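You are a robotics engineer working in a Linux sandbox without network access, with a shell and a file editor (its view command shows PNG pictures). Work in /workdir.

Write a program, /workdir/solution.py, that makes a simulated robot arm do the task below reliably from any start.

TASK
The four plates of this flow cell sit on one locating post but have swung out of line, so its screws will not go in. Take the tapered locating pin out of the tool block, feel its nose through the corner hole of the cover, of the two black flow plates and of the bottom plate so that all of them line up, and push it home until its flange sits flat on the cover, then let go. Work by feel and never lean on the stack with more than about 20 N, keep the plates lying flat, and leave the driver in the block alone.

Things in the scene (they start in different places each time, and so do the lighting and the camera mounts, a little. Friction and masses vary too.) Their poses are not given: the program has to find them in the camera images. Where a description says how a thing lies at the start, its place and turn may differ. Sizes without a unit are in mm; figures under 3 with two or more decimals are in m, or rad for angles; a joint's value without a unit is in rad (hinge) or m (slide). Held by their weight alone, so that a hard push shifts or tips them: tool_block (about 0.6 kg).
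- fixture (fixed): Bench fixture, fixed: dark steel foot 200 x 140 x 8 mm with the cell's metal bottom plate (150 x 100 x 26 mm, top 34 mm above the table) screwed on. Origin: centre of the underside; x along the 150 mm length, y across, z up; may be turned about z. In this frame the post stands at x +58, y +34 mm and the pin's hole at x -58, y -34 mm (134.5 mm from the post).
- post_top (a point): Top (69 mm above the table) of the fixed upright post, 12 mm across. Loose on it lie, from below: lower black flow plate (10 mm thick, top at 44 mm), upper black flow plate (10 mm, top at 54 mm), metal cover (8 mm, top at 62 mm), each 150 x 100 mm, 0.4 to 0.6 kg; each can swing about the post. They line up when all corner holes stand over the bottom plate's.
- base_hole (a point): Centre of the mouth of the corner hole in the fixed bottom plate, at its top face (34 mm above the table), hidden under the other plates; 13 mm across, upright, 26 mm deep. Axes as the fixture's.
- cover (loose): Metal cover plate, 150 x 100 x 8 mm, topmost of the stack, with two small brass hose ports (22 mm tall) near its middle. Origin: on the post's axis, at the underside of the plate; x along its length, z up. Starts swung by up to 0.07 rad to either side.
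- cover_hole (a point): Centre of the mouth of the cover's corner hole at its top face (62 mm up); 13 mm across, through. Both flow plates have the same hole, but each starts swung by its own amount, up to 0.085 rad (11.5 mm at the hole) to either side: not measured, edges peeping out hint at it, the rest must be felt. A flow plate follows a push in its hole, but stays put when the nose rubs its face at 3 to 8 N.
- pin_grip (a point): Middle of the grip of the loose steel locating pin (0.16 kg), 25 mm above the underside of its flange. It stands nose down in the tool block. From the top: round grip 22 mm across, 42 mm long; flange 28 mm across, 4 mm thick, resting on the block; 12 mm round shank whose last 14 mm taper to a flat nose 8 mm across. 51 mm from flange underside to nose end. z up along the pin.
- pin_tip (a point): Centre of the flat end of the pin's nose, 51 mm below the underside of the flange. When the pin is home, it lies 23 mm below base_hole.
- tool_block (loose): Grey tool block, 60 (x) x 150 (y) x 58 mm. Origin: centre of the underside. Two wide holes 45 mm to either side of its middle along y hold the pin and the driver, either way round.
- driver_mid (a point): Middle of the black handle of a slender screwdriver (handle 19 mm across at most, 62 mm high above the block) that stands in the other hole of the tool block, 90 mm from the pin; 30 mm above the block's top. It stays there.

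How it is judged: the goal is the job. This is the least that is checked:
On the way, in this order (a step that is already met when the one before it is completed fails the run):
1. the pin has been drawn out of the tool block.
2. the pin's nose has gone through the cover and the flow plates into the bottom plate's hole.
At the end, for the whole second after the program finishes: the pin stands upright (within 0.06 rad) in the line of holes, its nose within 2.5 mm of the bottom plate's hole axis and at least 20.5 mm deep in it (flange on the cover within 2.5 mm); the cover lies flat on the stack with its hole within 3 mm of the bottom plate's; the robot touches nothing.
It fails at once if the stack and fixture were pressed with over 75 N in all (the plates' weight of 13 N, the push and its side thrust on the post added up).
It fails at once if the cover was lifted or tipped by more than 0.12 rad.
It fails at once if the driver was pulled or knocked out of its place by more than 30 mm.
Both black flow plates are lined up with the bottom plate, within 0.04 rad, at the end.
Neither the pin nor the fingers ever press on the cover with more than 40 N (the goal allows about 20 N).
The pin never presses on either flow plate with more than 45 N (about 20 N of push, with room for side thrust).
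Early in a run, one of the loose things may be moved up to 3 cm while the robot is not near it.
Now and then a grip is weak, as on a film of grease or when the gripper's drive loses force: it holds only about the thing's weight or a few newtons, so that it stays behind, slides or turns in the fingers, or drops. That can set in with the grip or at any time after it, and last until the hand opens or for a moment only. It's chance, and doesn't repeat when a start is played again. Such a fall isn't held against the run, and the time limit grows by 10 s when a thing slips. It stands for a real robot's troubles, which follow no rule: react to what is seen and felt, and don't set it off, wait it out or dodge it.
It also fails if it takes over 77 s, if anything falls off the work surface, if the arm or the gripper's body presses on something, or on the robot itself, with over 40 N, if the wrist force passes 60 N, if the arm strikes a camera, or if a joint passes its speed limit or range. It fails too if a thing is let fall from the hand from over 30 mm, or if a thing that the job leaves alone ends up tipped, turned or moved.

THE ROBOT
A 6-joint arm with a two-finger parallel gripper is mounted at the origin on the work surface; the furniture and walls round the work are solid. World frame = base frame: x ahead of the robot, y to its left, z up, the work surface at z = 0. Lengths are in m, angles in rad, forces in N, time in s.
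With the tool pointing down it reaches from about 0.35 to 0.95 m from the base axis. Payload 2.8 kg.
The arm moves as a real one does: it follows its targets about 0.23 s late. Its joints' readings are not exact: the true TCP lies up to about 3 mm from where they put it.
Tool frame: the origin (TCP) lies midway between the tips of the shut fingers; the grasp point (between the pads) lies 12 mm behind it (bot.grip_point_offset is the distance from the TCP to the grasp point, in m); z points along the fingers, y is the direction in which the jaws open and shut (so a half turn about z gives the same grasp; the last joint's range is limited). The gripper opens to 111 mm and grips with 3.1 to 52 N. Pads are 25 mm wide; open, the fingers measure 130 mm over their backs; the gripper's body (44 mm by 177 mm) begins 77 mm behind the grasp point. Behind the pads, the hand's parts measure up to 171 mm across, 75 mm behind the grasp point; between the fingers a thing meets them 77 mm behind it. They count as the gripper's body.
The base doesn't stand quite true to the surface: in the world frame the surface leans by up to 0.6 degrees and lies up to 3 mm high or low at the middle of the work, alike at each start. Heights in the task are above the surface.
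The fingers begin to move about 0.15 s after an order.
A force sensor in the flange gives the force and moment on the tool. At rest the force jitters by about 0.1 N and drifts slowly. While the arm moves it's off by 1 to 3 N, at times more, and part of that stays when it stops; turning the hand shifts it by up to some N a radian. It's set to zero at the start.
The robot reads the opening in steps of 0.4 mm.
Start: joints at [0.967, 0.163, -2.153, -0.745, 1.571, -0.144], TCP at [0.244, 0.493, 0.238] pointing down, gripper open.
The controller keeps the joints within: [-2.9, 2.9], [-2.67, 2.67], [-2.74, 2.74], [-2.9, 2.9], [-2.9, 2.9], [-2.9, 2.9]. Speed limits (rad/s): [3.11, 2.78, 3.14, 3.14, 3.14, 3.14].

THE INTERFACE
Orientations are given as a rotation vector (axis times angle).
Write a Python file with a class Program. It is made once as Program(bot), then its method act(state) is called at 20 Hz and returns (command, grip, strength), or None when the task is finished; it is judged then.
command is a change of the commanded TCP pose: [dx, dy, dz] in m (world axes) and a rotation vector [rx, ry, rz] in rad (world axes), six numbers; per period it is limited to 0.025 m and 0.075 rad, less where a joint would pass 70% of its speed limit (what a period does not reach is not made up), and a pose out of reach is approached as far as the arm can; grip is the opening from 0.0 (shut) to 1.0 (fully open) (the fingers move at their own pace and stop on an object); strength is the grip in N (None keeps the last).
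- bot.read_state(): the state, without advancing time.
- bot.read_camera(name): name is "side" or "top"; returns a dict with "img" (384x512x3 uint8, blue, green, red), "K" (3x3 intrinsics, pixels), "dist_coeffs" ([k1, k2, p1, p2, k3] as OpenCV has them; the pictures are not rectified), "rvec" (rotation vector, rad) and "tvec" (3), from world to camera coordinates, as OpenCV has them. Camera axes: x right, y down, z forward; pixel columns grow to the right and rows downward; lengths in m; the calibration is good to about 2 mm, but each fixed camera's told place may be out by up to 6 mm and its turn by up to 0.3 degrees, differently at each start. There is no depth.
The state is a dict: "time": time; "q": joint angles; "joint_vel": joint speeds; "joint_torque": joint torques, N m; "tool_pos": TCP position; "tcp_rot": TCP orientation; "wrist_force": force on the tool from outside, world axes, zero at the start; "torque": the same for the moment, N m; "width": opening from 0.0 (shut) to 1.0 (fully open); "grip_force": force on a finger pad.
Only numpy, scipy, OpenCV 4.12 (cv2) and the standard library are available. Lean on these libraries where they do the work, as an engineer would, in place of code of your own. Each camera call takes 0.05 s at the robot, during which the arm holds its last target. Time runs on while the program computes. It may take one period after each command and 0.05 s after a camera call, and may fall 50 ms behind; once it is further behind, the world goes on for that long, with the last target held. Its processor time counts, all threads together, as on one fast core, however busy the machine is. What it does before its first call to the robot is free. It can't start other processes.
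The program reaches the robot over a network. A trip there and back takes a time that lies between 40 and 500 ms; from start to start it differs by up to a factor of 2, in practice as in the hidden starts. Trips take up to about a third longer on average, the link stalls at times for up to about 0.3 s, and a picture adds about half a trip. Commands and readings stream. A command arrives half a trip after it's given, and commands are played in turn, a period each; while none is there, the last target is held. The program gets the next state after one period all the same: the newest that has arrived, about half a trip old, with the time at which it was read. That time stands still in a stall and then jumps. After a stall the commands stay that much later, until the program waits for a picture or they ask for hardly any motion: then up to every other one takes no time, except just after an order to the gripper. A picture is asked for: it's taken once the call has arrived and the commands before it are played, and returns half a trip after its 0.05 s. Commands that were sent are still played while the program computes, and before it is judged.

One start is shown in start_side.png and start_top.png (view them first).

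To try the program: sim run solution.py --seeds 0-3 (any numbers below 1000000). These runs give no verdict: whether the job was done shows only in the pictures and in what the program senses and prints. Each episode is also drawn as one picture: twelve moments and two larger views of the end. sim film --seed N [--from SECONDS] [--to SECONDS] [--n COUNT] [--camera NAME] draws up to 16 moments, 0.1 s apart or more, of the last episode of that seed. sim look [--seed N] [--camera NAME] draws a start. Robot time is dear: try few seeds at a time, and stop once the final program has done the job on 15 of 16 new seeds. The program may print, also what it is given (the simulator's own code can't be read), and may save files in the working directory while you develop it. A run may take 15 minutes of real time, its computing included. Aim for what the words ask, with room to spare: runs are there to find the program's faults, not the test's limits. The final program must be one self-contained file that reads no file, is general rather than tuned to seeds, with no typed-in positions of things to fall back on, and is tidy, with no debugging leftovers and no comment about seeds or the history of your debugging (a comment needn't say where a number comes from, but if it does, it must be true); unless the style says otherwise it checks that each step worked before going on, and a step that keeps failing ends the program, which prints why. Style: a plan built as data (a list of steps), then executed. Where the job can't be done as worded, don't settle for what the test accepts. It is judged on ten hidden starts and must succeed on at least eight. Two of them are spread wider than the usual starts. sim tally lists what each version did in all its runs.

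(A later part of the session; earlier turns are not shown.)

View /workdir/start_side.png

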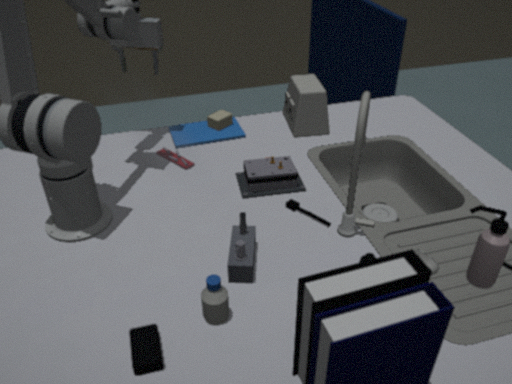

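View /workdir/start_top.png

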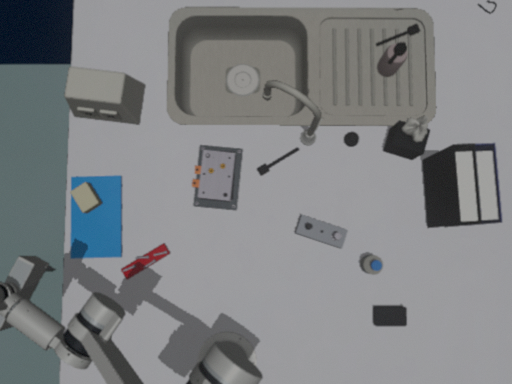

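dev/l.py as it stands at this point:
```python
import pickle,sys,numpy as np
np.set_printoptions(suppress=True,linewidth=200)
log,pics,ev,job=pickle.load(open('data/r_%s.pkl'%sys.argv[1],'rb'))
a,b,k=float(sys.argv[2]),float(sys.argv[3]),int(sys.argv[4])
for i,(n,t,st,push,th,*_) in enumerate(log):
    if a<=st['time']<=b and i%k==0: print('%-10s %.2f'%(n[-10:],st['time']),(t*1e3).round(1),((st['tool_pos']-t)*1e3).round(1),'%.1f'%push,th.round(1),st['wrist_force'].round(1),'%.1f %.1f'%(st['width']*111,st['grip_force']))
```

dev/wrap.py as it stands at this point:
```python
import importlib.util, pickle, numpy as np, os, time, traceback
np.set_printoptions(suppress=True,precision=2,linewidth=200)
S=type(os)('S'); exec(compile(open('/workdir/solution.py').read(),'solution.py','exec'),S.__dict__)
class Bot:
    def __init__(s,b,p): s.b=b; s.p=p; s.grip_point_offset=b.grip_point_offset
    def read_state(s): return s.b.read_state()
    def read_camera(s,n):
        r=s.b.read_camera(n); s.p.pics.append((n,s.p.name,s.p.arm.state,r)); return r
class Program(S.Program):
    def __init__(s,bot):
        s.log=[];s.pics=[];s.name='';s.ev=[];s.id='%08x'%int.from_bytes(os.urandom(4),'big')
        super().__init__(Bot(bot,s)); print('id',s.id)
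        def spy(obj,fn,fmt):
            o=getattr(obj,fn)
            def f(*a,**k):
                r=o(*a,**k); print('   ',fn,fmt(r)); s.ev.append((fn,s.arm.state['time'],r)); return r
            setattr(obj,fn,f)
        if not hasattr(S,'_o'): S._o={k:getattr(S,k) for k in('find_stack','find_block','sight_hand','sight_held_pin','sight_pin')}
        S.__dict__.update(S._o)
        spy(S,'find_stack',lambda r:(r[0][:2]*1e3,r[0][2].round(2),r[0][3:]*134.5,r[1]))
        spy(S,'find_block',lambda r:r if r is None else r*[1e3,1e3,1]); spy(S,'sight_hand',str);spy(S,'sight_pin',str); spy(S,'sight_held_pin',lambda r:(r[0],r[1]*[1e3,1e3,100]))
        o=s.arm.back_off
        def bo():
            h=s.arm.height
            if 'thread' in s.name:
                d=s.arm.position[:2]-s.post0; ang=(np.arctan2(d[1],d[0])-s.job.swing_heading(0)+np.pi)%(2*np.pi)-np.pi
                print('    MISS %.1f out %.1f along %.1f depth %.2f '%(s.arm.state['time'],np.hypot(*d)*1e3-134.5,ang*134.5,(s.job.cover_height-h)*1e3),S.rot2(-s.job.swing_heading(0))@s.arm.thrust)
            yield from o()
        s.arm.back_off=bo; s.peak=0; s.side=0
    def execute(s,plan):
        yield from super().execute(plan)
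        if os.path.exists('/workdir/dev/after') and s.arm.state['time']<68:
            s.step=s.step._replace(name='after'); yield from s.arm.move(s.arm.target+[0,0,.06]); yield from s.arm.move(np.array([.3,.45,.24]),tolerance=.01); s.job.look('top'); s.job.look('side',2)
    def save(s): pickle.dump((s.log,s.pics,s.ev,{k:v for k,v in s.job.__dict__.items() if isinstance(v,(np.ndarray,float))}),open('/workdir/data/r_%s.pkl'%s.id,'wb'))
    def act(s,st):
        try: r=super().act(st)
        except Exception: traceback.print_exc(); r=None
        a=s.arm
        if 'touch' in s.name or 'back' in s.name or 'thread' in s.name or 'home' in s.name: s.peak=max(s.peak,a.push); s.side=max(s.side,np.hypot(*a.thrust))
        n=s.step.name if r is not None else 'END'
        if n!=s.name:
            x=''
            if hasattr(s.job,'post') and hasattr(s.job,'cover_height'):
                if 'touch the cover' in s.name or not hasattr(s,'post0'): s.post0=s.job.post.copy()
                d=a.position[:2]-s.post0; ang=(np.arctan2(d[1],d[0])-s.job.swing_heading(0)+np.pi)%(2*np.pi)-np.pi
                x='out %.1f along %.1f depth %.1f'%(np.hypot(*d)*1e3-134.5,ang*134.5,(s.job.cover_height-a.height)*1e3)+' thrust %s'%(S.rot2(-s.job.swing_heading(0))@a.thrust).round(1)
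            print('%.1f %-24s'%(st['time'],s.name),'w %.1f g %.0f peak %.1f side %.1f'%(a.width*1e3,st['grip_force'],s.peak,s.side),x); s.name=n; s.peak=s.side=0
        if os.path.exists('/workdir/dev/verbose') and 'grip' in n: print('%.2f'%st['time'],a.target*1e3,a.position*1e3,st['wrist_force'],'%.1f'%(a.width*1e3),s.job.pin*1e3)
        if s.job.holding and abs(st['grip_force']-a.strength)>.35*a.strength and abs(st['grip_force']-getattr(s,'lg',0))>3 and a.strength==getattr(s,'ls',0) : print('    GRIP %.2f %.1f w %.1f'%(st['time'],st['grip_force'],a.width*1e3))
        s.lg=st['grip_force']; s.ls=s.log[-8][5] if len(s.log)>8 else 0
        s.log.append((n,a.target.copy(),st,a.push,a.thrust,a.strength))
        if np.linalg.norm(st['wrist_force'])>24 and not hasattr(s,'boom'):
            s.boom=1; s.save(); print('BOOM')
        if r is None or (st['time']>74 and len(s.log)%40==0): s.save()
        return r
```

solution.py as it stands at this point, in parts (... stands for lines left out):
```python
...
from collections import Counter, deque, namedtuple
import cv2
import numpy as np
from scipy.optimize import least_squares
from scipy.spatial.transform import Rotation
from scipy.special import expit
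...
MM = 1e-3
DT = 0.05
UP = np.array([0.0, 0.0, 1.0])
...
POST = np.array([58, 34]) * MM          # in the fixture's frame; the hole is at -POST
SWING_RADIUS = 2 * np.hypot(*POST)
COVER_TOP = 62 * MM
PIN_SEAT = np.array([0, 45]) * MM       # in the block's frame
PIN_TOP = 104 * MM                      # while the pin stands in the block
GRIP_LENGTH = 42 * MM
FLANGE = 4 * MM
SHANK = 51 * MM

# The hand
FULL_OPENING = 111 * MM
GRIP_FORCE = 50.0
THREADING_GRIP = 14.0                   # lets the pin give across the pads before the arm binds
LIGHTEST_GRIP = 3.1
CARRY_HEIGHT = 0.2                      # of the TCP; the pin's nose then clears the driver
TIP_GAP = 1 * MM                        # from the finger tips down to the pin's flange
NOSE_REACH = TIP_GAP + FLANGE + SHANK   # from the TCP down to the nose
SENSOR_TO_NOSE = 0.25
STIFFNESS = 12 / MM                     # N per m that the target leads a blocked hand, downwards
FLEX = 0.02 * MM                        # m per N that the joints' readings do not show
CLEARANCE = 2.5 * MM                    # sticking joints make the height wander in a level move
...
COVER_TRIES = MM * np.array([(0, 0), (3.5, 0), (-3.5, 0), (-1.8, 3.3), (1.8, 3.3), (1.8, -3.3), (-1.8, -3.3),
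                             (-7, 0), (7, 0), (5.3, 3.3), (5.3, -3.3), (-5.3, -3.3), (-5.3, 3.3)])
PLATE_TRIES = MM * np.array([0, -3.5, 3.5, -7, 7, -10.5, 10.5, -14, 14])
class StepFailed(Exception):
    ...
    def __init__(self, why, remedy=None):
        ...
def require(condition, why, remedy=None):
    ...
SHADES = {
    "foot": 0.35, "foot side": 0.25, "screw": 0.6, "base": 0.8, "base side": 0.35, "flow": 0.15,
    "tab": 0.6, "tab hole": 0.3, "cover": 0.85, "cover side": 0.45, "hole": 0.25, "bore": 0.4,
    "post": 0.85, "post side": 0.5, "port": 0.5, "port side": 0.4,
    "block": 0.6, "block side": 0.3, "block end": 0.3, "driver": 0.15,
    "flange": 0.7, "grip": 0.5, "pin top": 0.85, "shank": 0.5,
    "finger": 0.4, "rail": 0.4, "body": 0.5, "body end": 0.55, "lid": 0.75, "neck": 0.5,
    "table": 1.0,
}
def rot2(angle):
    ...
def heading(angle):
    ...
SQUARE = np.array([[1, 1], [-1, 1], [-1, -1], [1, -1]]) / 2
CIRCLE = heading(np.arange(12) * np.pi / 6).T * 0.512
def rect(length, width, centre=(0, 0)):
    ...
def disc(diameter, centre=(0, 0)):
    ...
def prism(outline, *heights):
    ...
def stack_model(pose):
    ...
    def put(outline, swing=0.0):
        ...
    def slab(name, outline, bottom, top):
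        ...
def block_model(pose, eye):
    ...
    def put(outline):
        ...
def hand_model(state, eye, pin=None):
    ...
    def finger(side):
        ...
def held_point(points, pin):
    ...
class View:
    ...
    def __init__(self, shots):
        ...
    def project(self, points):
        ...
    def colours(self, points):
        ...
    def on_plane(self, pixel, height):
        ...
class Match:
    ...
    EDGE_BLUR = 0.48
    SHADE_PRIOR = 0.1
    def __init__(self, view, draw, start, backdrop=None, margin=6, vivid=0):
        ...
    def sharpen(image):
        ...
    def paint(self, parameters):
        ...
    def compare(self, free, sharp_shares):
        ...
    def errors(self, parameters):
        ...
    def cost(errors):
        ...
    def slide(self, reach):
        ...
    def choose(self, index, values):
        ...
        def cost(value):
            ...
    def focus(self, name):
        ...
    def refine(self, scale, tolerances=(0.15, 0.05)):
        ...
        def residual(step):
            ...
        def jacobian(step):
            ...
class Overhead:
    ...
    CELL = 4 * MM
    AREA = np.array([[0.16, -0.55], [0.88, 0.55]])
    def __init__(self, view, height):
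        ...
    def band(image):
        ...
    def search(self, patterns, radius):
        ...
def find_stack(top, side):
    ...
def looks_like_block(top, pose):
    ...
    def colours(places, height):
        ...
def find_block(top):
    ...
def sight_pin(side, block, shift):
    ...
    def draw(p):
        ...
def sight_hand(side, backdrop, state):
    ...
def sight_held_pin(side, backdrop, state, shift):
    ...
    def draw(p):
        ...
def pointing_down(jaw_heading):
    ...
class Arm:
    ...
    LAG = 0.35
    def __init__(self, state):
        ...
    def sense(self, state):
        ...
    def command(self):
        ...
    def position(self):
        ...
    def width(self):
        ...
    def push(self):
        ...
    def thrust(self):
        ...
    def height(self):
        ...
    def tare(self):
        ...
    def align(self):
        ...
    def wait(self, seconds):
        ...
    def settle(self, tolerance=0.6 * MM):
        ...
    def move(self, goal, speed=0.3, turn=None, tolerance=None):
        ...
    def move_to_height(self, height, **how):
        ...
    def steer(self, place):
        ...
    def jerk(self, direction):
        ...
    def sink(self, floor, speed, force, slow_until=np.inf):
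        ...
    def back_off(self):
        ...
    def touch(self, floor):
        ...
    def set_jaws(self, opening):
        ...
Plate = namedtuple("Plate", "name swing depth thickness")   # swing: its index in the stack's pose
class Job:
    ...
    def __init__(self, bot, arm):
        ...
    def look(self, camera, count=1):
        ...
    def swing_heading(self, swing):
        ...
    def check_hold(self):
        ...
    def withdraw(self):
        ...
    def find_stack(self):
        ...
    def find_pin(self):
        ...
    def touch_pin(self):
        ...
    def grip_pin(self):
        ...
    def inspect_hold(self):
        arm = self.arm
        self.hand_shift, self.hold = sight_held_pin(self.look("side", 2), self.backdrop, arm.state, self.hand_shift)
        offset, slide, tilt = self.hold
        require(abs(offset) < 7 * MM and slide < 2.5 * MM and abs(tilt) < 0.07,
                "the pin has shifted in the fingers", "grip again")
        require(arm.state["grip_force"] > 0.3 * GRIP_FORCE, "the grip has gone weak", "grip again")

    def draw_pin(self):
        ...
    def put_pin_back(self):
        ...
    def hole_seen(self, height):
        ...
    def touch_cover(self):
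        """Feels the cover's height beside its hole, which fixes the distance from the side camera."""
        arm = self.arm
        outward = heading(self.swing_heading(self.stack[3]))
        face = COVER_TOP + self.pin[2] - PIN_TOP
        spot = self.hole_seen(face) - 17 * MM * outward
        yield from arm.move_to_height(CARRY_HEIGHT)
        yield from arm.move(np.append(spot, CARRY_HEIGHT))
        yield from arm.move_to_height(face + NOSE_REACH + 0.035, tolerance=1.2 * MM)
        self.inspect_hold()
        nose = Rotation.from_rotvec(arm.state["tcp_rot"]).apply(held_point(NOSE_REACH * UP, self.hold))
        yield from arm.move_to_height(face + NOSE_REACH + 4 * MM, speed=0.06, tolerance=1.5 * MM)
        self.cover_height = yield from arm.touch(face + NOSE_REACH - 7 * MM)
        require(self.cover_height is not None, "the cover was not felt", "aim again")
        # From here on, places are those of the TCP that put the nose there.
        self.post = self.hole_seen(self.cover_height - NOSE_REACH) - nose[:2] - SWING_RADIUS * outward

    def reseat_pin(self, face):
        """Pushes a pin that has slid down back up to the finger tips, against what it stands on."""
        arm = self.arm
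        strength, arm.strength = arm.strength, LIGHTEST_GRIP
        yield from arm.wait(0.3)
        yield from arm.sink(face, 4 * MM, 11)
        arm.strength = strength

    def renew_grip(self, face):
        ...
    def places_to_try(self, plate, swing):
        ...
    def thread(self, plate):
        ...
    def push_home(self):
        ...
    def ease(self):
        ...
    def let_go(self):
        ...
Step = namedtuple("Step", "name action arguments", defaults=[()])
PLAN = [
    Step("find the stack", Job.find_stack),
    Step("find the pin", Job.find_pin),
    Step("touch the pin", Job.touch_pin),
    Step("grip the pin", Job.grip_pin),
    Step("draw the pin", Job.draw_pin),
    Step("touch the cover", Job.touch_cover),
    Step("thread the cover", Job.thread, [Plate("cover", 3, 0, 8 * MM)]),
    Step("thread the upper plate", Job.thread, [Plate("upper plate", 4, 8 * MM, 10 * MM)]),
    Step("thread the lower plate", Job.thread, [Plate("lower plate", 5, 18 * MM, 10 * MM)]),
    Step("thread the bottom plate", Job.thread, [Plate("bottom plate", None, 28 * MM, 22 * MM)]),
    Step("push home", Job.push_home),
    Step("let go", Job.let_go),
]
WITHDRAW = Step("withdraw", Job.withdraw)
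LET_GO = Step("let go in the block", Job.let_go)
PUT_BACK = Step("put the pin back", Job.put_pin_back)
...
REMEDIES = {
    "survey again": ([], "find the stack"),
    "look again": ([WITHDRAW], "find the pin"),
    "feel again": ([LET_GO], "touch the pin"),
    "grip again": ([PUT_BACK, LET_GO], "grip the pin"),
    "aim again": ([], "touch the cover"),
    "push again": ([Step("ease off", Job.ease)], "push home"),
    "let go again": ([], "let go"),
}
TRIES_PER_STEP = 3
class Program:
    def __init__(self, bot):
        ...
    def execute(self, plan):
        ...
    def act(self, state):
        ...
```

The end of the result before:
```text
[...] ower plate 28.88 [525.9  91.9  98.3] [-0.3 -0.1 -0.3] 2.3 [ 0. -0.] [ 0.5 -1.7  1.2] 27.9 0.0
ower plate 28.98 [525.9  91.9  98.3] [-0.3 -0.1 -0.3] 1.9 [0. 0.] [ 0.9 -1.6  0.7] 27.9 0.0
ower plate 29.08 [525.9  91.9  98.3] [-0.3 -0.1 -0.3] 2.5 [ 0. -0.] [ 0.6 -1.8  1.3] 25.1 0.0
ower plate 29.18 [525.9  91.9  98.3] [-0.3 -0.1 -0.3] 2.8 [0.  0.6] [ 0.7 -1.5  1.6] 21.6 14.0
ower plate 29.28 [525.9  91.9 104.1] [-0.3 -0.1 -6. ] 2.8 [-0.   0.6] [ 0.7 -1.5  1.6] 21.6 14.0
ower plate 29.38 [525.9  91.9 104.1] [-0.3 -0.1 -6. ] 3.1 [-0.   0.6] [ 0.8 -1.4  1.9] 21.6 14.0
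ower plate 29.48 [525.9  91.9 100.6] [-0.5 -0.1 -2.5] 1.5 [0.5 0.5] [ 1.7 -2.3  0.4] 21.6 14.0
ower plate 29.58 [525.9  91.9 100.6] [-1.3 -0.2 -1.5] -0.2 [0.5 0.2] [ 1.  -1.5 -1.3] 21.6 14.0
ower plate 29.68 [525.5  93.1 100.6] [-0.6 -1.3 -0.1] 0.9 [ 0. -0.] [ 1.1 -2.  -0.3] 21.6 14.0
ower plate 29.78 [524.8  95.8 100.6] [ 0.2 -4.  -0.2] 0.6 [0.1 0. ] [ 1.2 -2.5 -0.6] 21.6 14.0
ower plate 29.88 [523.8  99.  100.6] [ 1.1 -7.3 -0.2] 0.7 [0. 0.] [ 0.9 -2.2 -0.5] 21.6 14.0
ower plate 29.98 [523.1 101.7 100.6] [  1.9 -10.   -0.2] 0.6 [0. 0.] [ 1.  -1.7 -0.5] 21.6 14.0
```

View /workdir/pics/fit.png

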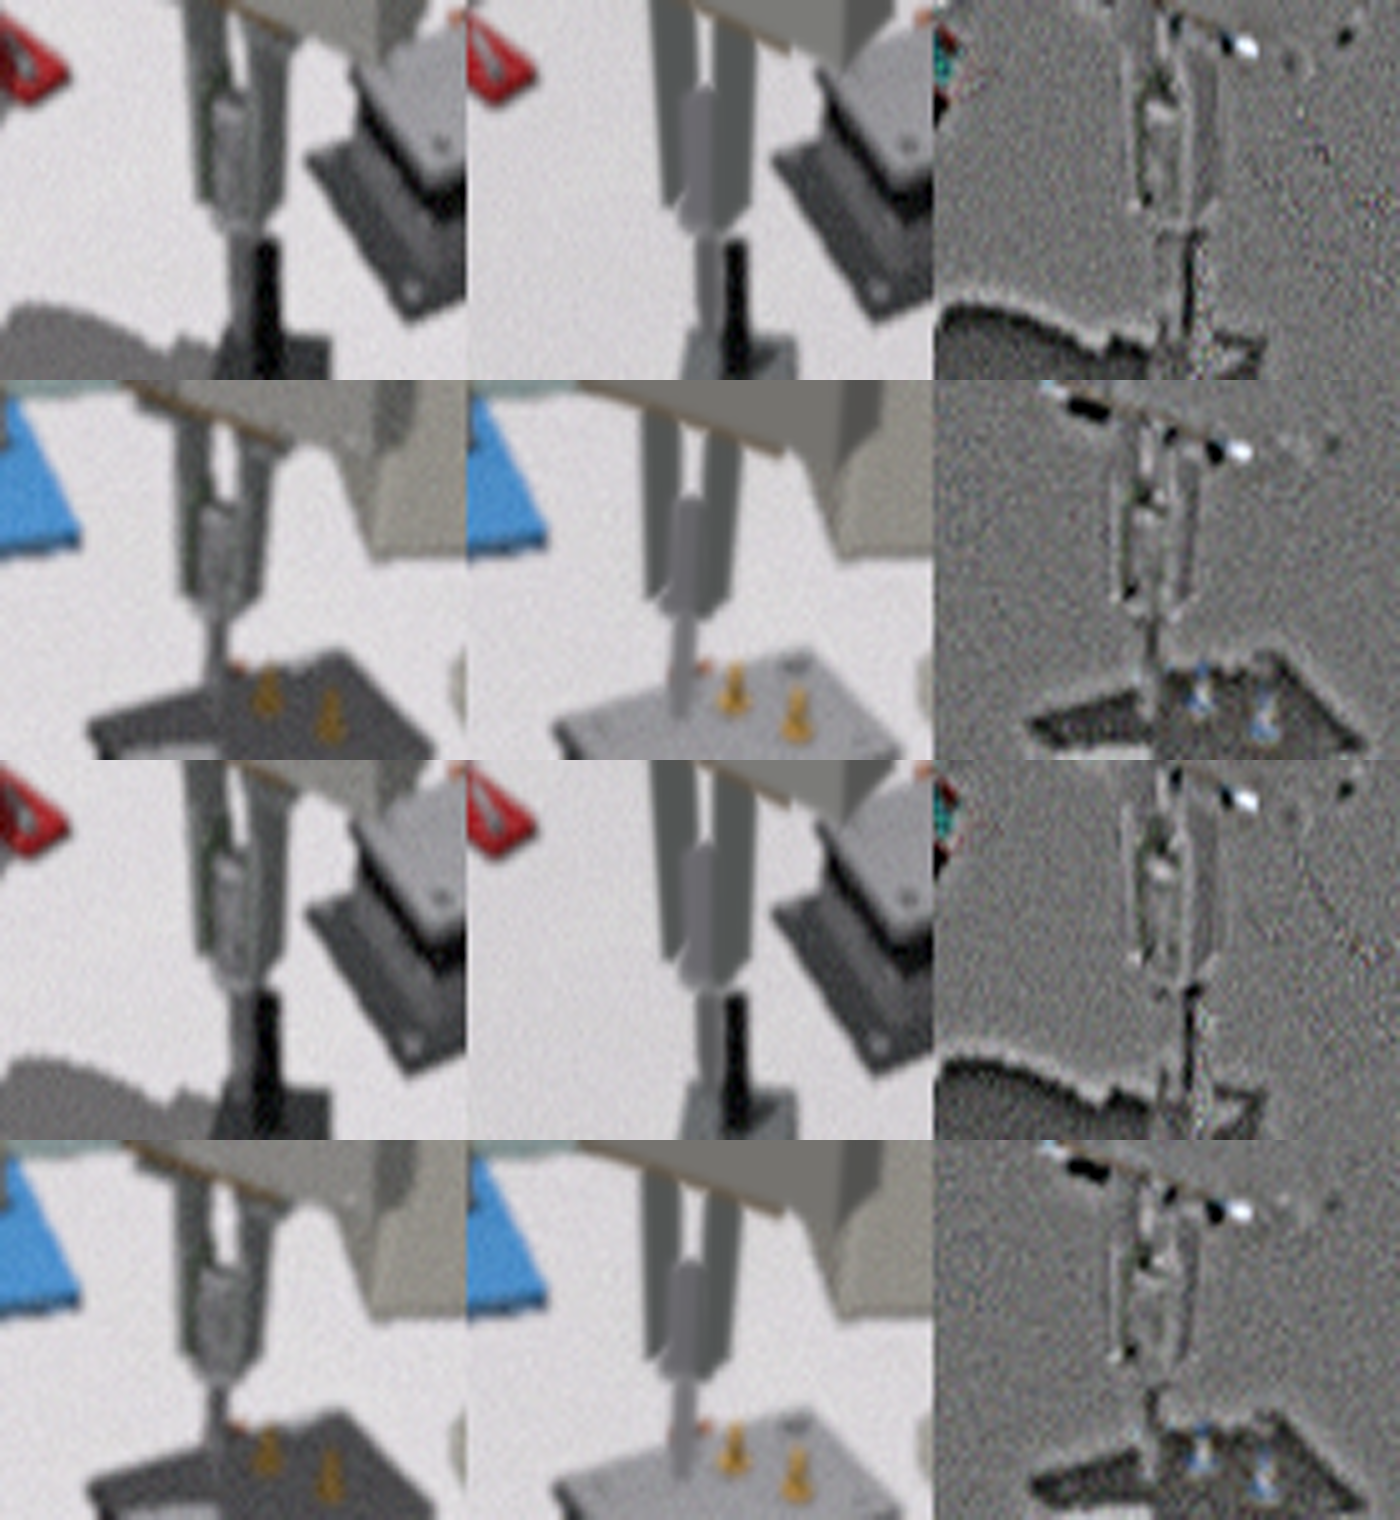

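```bash
cd /workdir; python3 - <<'E'
s=open('solution.py').read()
def rep(a,b):
    global s
    assert a in s,a; s=s.replace(a,b)
rep("""        yield from arm.move(np.append(spot, CARRY_HEIGHT))
        yield from arm.move_to_height(face + NOSE_REACH + 0.035, tolerance=1.2 * MM)
""","""        yield from arm.move(np.append(spot, CARRY_HEIGHT - 0.012), tolerance=2 * MM)
""")
rep("face + NOSE_REACH + 4 * MM, speed=0.06, tolerance=1.5 * MM","face + NOSE_REACH + 5 * MM, speed=0.09, tolerance=1.5 * MM")
rep("abs(tilt) < 0.07","abs(tilt) < 0.12")
rep("        arm.strength = strength\n","        arm.strength = strength\n        yield from arm.wait(0.4)\n")
rep("LIGHTEST_GRIP = 3.1","SLIDING_GRIP = 6.0"); rep("LIGHTEST_GRIP","SLIDING_GRIP")
open('solution.py','w').write(s)
s=open('dev/wrap.py').read()
rep("        a=s.arm\n","""        a=s.arm
        if r is not None: r=s.inject(r,st)
""")
rep("    def save(s)","""    def inject(s,r,st):
        # FAULTS: list of (step name, seconds into it, kind, duration), picked by the fixture's place
        if not FAULTS or not hasattr(s.job,'stack'): return r
        if not hasattr(s,'fault'): s.fault=FAULTS[int(abs(s.job.stack[2])*1000/20)%len(FAULTS)]; s.t0=None; print('FAULT',s.fault)
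        step,dt,kind,dur=s.fault
        if s.t0 is None and s.step.name==step:
            s.t0=st['time']
            if kind=='moved': s.job.block[:2]+=dur; s.job.pin_pixel=s.job.pin_pixel+s.job.backdrop.project([*s.job.block[:2],.1])[0]-s.job.backdrop.project([*(s.job.block[:2]-dur),.1])[0]
        if kind!='moved' and s.t0 is not None and s.t0+dt<=st['time']<s.t0+dt+dur:
            if kind=='open': return r[0],.235,r[2]
            if r[1]>.1: s.fault=(step,dt,kind,0)
            return r[0],r[1],kind
        return r
    def save(s)""")
rep("class Bot:","FAULTS=eval(open('/workdir/dev/faults').read()) if os.path.exists('/workdir/dev/faults') else []\nclass Bot:")
open('dev/wrap.py','w').write(s)
E
cat > dev/run.sh <<'E'
cd /workdir; if [ -n "$2" ]; then echo "$2" > dev/faults; else rm -f dev/faults; fi
sim run dev/wrap.py --seeds $1 > o1.txt; rm -f dev/faults; grep -v "^    0.[0-9] \|printed\|let go   \|sight_pin\|sight_hand\|find_stack" o1.txt | cut -c1-150
E
bash dev/run.sh 2 "[('touch the cover',0.6,'open',.5)]"; bash dev/run.sh 3 "[('touch the cover',1.6,'open',.5)]";bash dev/run.sh 4 "[('draw the pin',1.3,'open',.5)]"; bash dev/run.sh 5 "[('touch the cover',0.9,'open',.5)]"
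```

```text
seed 2: ran (22.05 s, 0.66 s of it while the program computed)
  peaks (forces smoothed over 0.04 s; joint_speed as a share of its limit): {'wrist_N': 7.48, 'joint_speed': 0.37}
    id c9bbf0e4
    FAULT ('touch the cover', 0.6, 'open', 0.5)
        find_block [ 490.45 -219.39    2.96]
    1.2 find the pin             w 111.0 g 0 peak 0.0 side 0.0 
    8.3 touch the pin            w 8.0 g 0 peak 7.5 side 1.7 
    11.3 grip the pin             w 21.2 g 50 peak 0.0 side 0.0 
        GRIP 11.40 28.0 w 21.6
        GRIP 11.45 7.0 w 22.0
        sight_held_pin (array([ 0.1 , -0.97]), array([-0.12,  0.43, -2.36]))
    13.1 draw the pin             w 21.2 g 50 peak 0.0 side 0.0 
        GRIP 13.98 0.0 w 23.5
    'touch the cover': the pin has slipped out of the fingers; will look again.
    14.6 touch the cover          w 11.6 g 0 peak 1.5 side 0.5 
        find_block None
    'find the pin': the block with the pin in it is not to be seen; will look again.
        find_block None
    'find the pin': the block with the pin in it is not to be seen; will look again.
        find_block None
    Stopped at 'find the pin': the block with the pin in it is not to be seen.
    20.2 withdraw                 w 0.4 g 0 peak 0.0 side 0.0 
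seed 2 drawn, picture: /workdir/pics/film_38_2.png
1 run
seed 3: stopped at 16.06 s: the force at the wrist passed 60 N (16.06 s, 0.92 s of it while the program computed)
  peaks (forces smoothed over 0.04 s; joint_speed as a share of its limit): {'wrist_N': 61.48, 'joint_speed': 0.33}
    id e1eac94e
    FAULT ('touch the cover', 1.6, 'open', 0.5)
        find_block [ 491.22 -129.88   -0.18]
    1.1 find the stack           w 111.0 g 0 peak 0.0 side 0.0 
    1.6 find the pin             w 111.0 g 0 peak 0.0 side 0.0 
    8.5 touch the pin            w 8.0 g 0 peak 9.0 side 2.4 
    11.6 grip the pin             w 21.2 g 50 peak 0.0 side 0.0 
        sight_held_pin (array([1.43, 2.2 ]), array([-1.43, -1.58, -2.31]))
    13.4 draw the pin             w 21.2 g 50 peak 0.0 side 0.0 
        sight_held_pin (array([1.49, 2.43]), array([-2.8 , -2.28, -1.74]))
        GRIP 15.53 25.1 w 21.6
        GRIP 15.58 0.0 w 23.9
    'touch the cover': the pin has slipped out of the fingers; will look again.
    15.9 touch the cover          w 11.6 g 0 peak 0.8 side 0.4 
    BOOM
seed 3 drawn, picture: /workdir/pics/film_39_3.png
1 run
seed 4: ran (57.2 s, 0.32 s of it while the program computed)
  peaks (forces smoothed over 0.04 s; joint_speed as a share of its limit): {'wrist_N': 14.6, 'joint_speed': 0.36}
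    id db2c51cc
    FAULT ('draw the pin', 1.3, 'open', 0.5)
        find_block [ 494.09 -270.07    0.12]
    1.2 find the pin             w 111.0 g 0 peak 0.0 side 0.0 
    8.8 touch the pin            w 8.0 g 0 peak 8.8 side 2.2 
    11.8 grip the pin             w 21.2 g 50 peak 0.0 side 0.0 
        GRIP 13.39 0.0 w 23.2
        sight_held_pin (array([-0.51,  2.2 ]), array([ 1.9 , 32.16,  6.75]))
    'draw the pin': the pin has shifted in the fingers; will grip again.
    13.6 draw the pin             w 25.9 g 0 peak 0.0 side 0.0 
    'put the pin back': the pin has slipped out of the fingers; will look again.
    14.3 put the pin back         w 8.8 g 0 peak 0.0 side 0.3 
        find_block [ 493.04 -267.53    0.13]
    17.6 withdraw                 w 0.4 g 0 peak 0.0 side 0.0 
    18.1 find the pin             w 0.4 g 0 peak 0.0 side 0.0 
    25.5 touch the pin            w 8.0 g 0 peak 7.5 side 1.7 
    28.5 grip the pin             w 21.2 g 50 peak 0.0 side 0.0 
        sight_held_pin (array([-0.51,  2.14]), array([ 2.37, -3.09, -1.69]))
    30.4 draw the pin             w 21.2 g 50 peak 0.0 side 0.0 
        sight_held_pin (array([-0.68,  1.86]), array([ 2.04, -2.93, -1.63]))
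    36.1 touch the cover          w 21.2 g 50 peak 9.4 side 1.5 out -16.6 along -3.4 depth -1.2 thrust [-0.  -0.1]
    40.0 thread the cover         w 21.2 g 50 peak 1.1 side 0.5 out 0.2 along -2.6 depth 5.6 thrust [0.2 0.4]
    43.7 thread the upper plate   w 21.6 g 14 peak 1.7 side 1.2 out 0.1 along 1.5 depth 15.5 thrust [-0.  -0.1]
    47.5 thread the lower plate   w 21.6 g 14 peak 1.9 side 2.2 out 0.5 along -6.6 depth 25.7 thrust [1.1 1.4]
    52.9 thread the bottom plate  w 21.6 g 14 peak 4.6 side 6.9 out 0.4 along 0.8 depth 47.5 thrust [1.1 6.4]
    54.2 push home                w 21.6 g 14 peak 8.5 side 7.0 out 0.2 along 0.9 depth 50.6 thrust [3.6 5.7]
    The pin is home.
seed 4 drawn, picture: /workdir/pics/film_40_4.png
1 run
seed 5: ran (21.55 s, 0.68 s of it while the program computed)
  peaks (forces smoothed over 0.04 s; joint_speed as a share of its limit): {'wrist_N': 7.95, 'joint_speed': 0.36}
    id 28d56849
    FAULT ('touch the cover', 0.9, 'open', 0.5)
        find_block [ 461.69 -253.5    -0.62]
    1.1 find the pin             w 111.0 g 0 peak 0.0 side 0.0 
    8.2 touch the pin            w 8.0 g 0 peak 7.5 side 1.8 
    11.1 grip the pin             w 21.2 g 50 peak 0.0 side 0.0 
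        sight_held_pin (array([-1.28, -0.53]), array([-0.11, -1.03,  0.07]))
    12.9 draw the pin             w 21.2 g 50 peak 0.0 side 0.0 
        GRIP 14.06 25.8 w 21.2
        GRIP 14.11 0.0 w 23.9
    'touch the cover': the pin has slipped out of the fingers; will look again.
    14.7 touch the cover          w 11.6 g 0 peak 1.9 side 0.6 
        find_block None
    'find the pin': the block with the pin in it is not to be seen; will look again.
        find_block None
    'find the pin': the block with the pin in it is not to be seen; will look again.
        find_block None
    Stopped at 'find the pin': the block with the pin in it is not to be seen.
    19.8 withdraw                 w 0.4 g 0 peak 0.0 side 0.0 
seed 5 drawn, picture: /workdir/pics/film_41_5.png
1 run
```

```bash
cd /workdir; python3 - <<'E'
import pickle,cv2,numpy as np
o=[]
for i in('c9bbf0e4','28d56849'):
    log,pics,ev,job=pickle.load(open(f'data/r_{i}.pkl','rb'))
    T=[p[3]['img'] for p in pics if p[0]=='top'];Sd=[p[3]['img'] for p in pics if p[0]=='side']
    d=np.clip(128+2*(T[-1].astype(int)-T[1]),0,255).astype(np.uint8)
    o.append(np.hstack([cv2.resize(x,None,fx=3,fy=3,interpolation=cv2.INTER_CUBIC) for x in(T[-1][80:280,120:340],d[80:280,120:340],Sd[-1][100:300,150:370])]))
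cv2.imwrite('pics/a.png',np.vstack(o))
E
python3 dev/l.py c9bbf0e4 11.2 12 1; sim film --seed 3 --from 15.2 --to 16.0 --n 8 --camera side
```

View /workdir/pics/a.png

```text
ip the pin 11.21 [ 479.1 -262.3   62.6] [-0.2 -0.5 -0. ] 0.5 [0.1 0.1] [-0.7 -2.2  0.7] 21.2 50.0
ip the pin 11.26 [ 479.1 -262.3   62.6] [-0.2 -0.5 -0. ] 0.2 [ 0.  -0.1] [-0.9 -2.1  0.4] 21.2 50.0
aw the pin 11.31 [ 479.1 -262.3   63.2] [-0.2 -0.5 -0.7] 0.5 [ 0.  -0.1] [-1.  -2.2  0.7] 21.2 50.0
aw the pin 11.36 [ 479.1 -262.3   65.1] [-0.2 -0.5 -2.5] 0.2 [ 0.1 -0.1] [-1.2 -2.3  0.4] 21.2 50.0
aw the pin 11.40 [ 479.1 -262.3   68.1] [-0.2 -0.5 -5.5] 0.2 [ 0.2 -0.4] [-0.7 -2.3  0.4] 21.6 28.0
aw the pin 11.45 [ 479.1 -262.3   72. ] [-0.2 -0.5 -9.5] -0.2 [0. 0.] [-1.1 -2.1 -0. ] 22.0 7.0
aw the pin 11.51 [ 479.1 -262.3   76.9] [ -0.2  -0.5 -14.3] 0.1 [-0.   0.1] [-1.2 -1.9  0.3] 22.0 5.5
aw the pin 11.56 [ 479.1 -262.3   82.5] [ -0.2  -0.5 -20. ] 0.0 [-0.   0.1] [-1.1 -1.8  0.2] 22.0 5.4
aw the pin 11.61 [ 479.1 -262.3   88.9] [ -0.1  -0.5 -26.1] -0.6 [-0.  -0.3] [-1.4 -1.8 -0.4] 22.0 5.3
aw the pin 11.65 [ 479.1 -262.3   95.8] [ -0.3   0.  -32.6] -1.1 [ 0.1 -0.1] [-1.  -2.6 -0.9] 22.0 5.3
aw the pin 11.71 [ 479.1 -262.3  103.2] [ -1.    0.7 -37.9] -2.8 [ 0.1 -1.5] [-1.2 -3.6 -2.6] 21.2 50.3
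aw the pin 11.75 [ 479.1 -262.3  111. ] [ -1.2   1.  -42.7] -2.2 [ 0.4 -1.3] [ 0.  -2.5 -2. ] 21.2 50.0
aw the pin 11.81 [ 479.1 -262.3  119. ] [ -1.1   1.  -44.6] -1.4 [ 0.1 -0.3] [-0.7 -2.3 -1.2] 21.2 50.0
aw the pin 11.86 [ 479.1 -262.3  127.2] [ -1.1   1.  -46.6] -2.2 [ 0. -0.] [-1.3 -2.  -2.1] 21.2 50.0
aw the pin 11.91 [ 479.1 -262.3  135.4] [ -1.2   1.2 -48.4] -1.7 [ 0.3 -0.8] [-0.5 -2.4 -1.5] 21.2 50.0
aw the pin 11.95 [ 479.1 -262.3  143.6] [ -1.6   1.5 -51.2] -0.3 [ 0.4 -1. ] [-0.2 -2.4 -0.1] 21.2 50.0
aw the pin 12.00 [ 479.1 -262.3  151.6] [ -2.5   2.1 -52.9] -1.7 [ 0.4 -1. ] [-0.6 -3.7 -1.5] 21.2 50.0
picture: /workdir/pics/part_1_3.png
```

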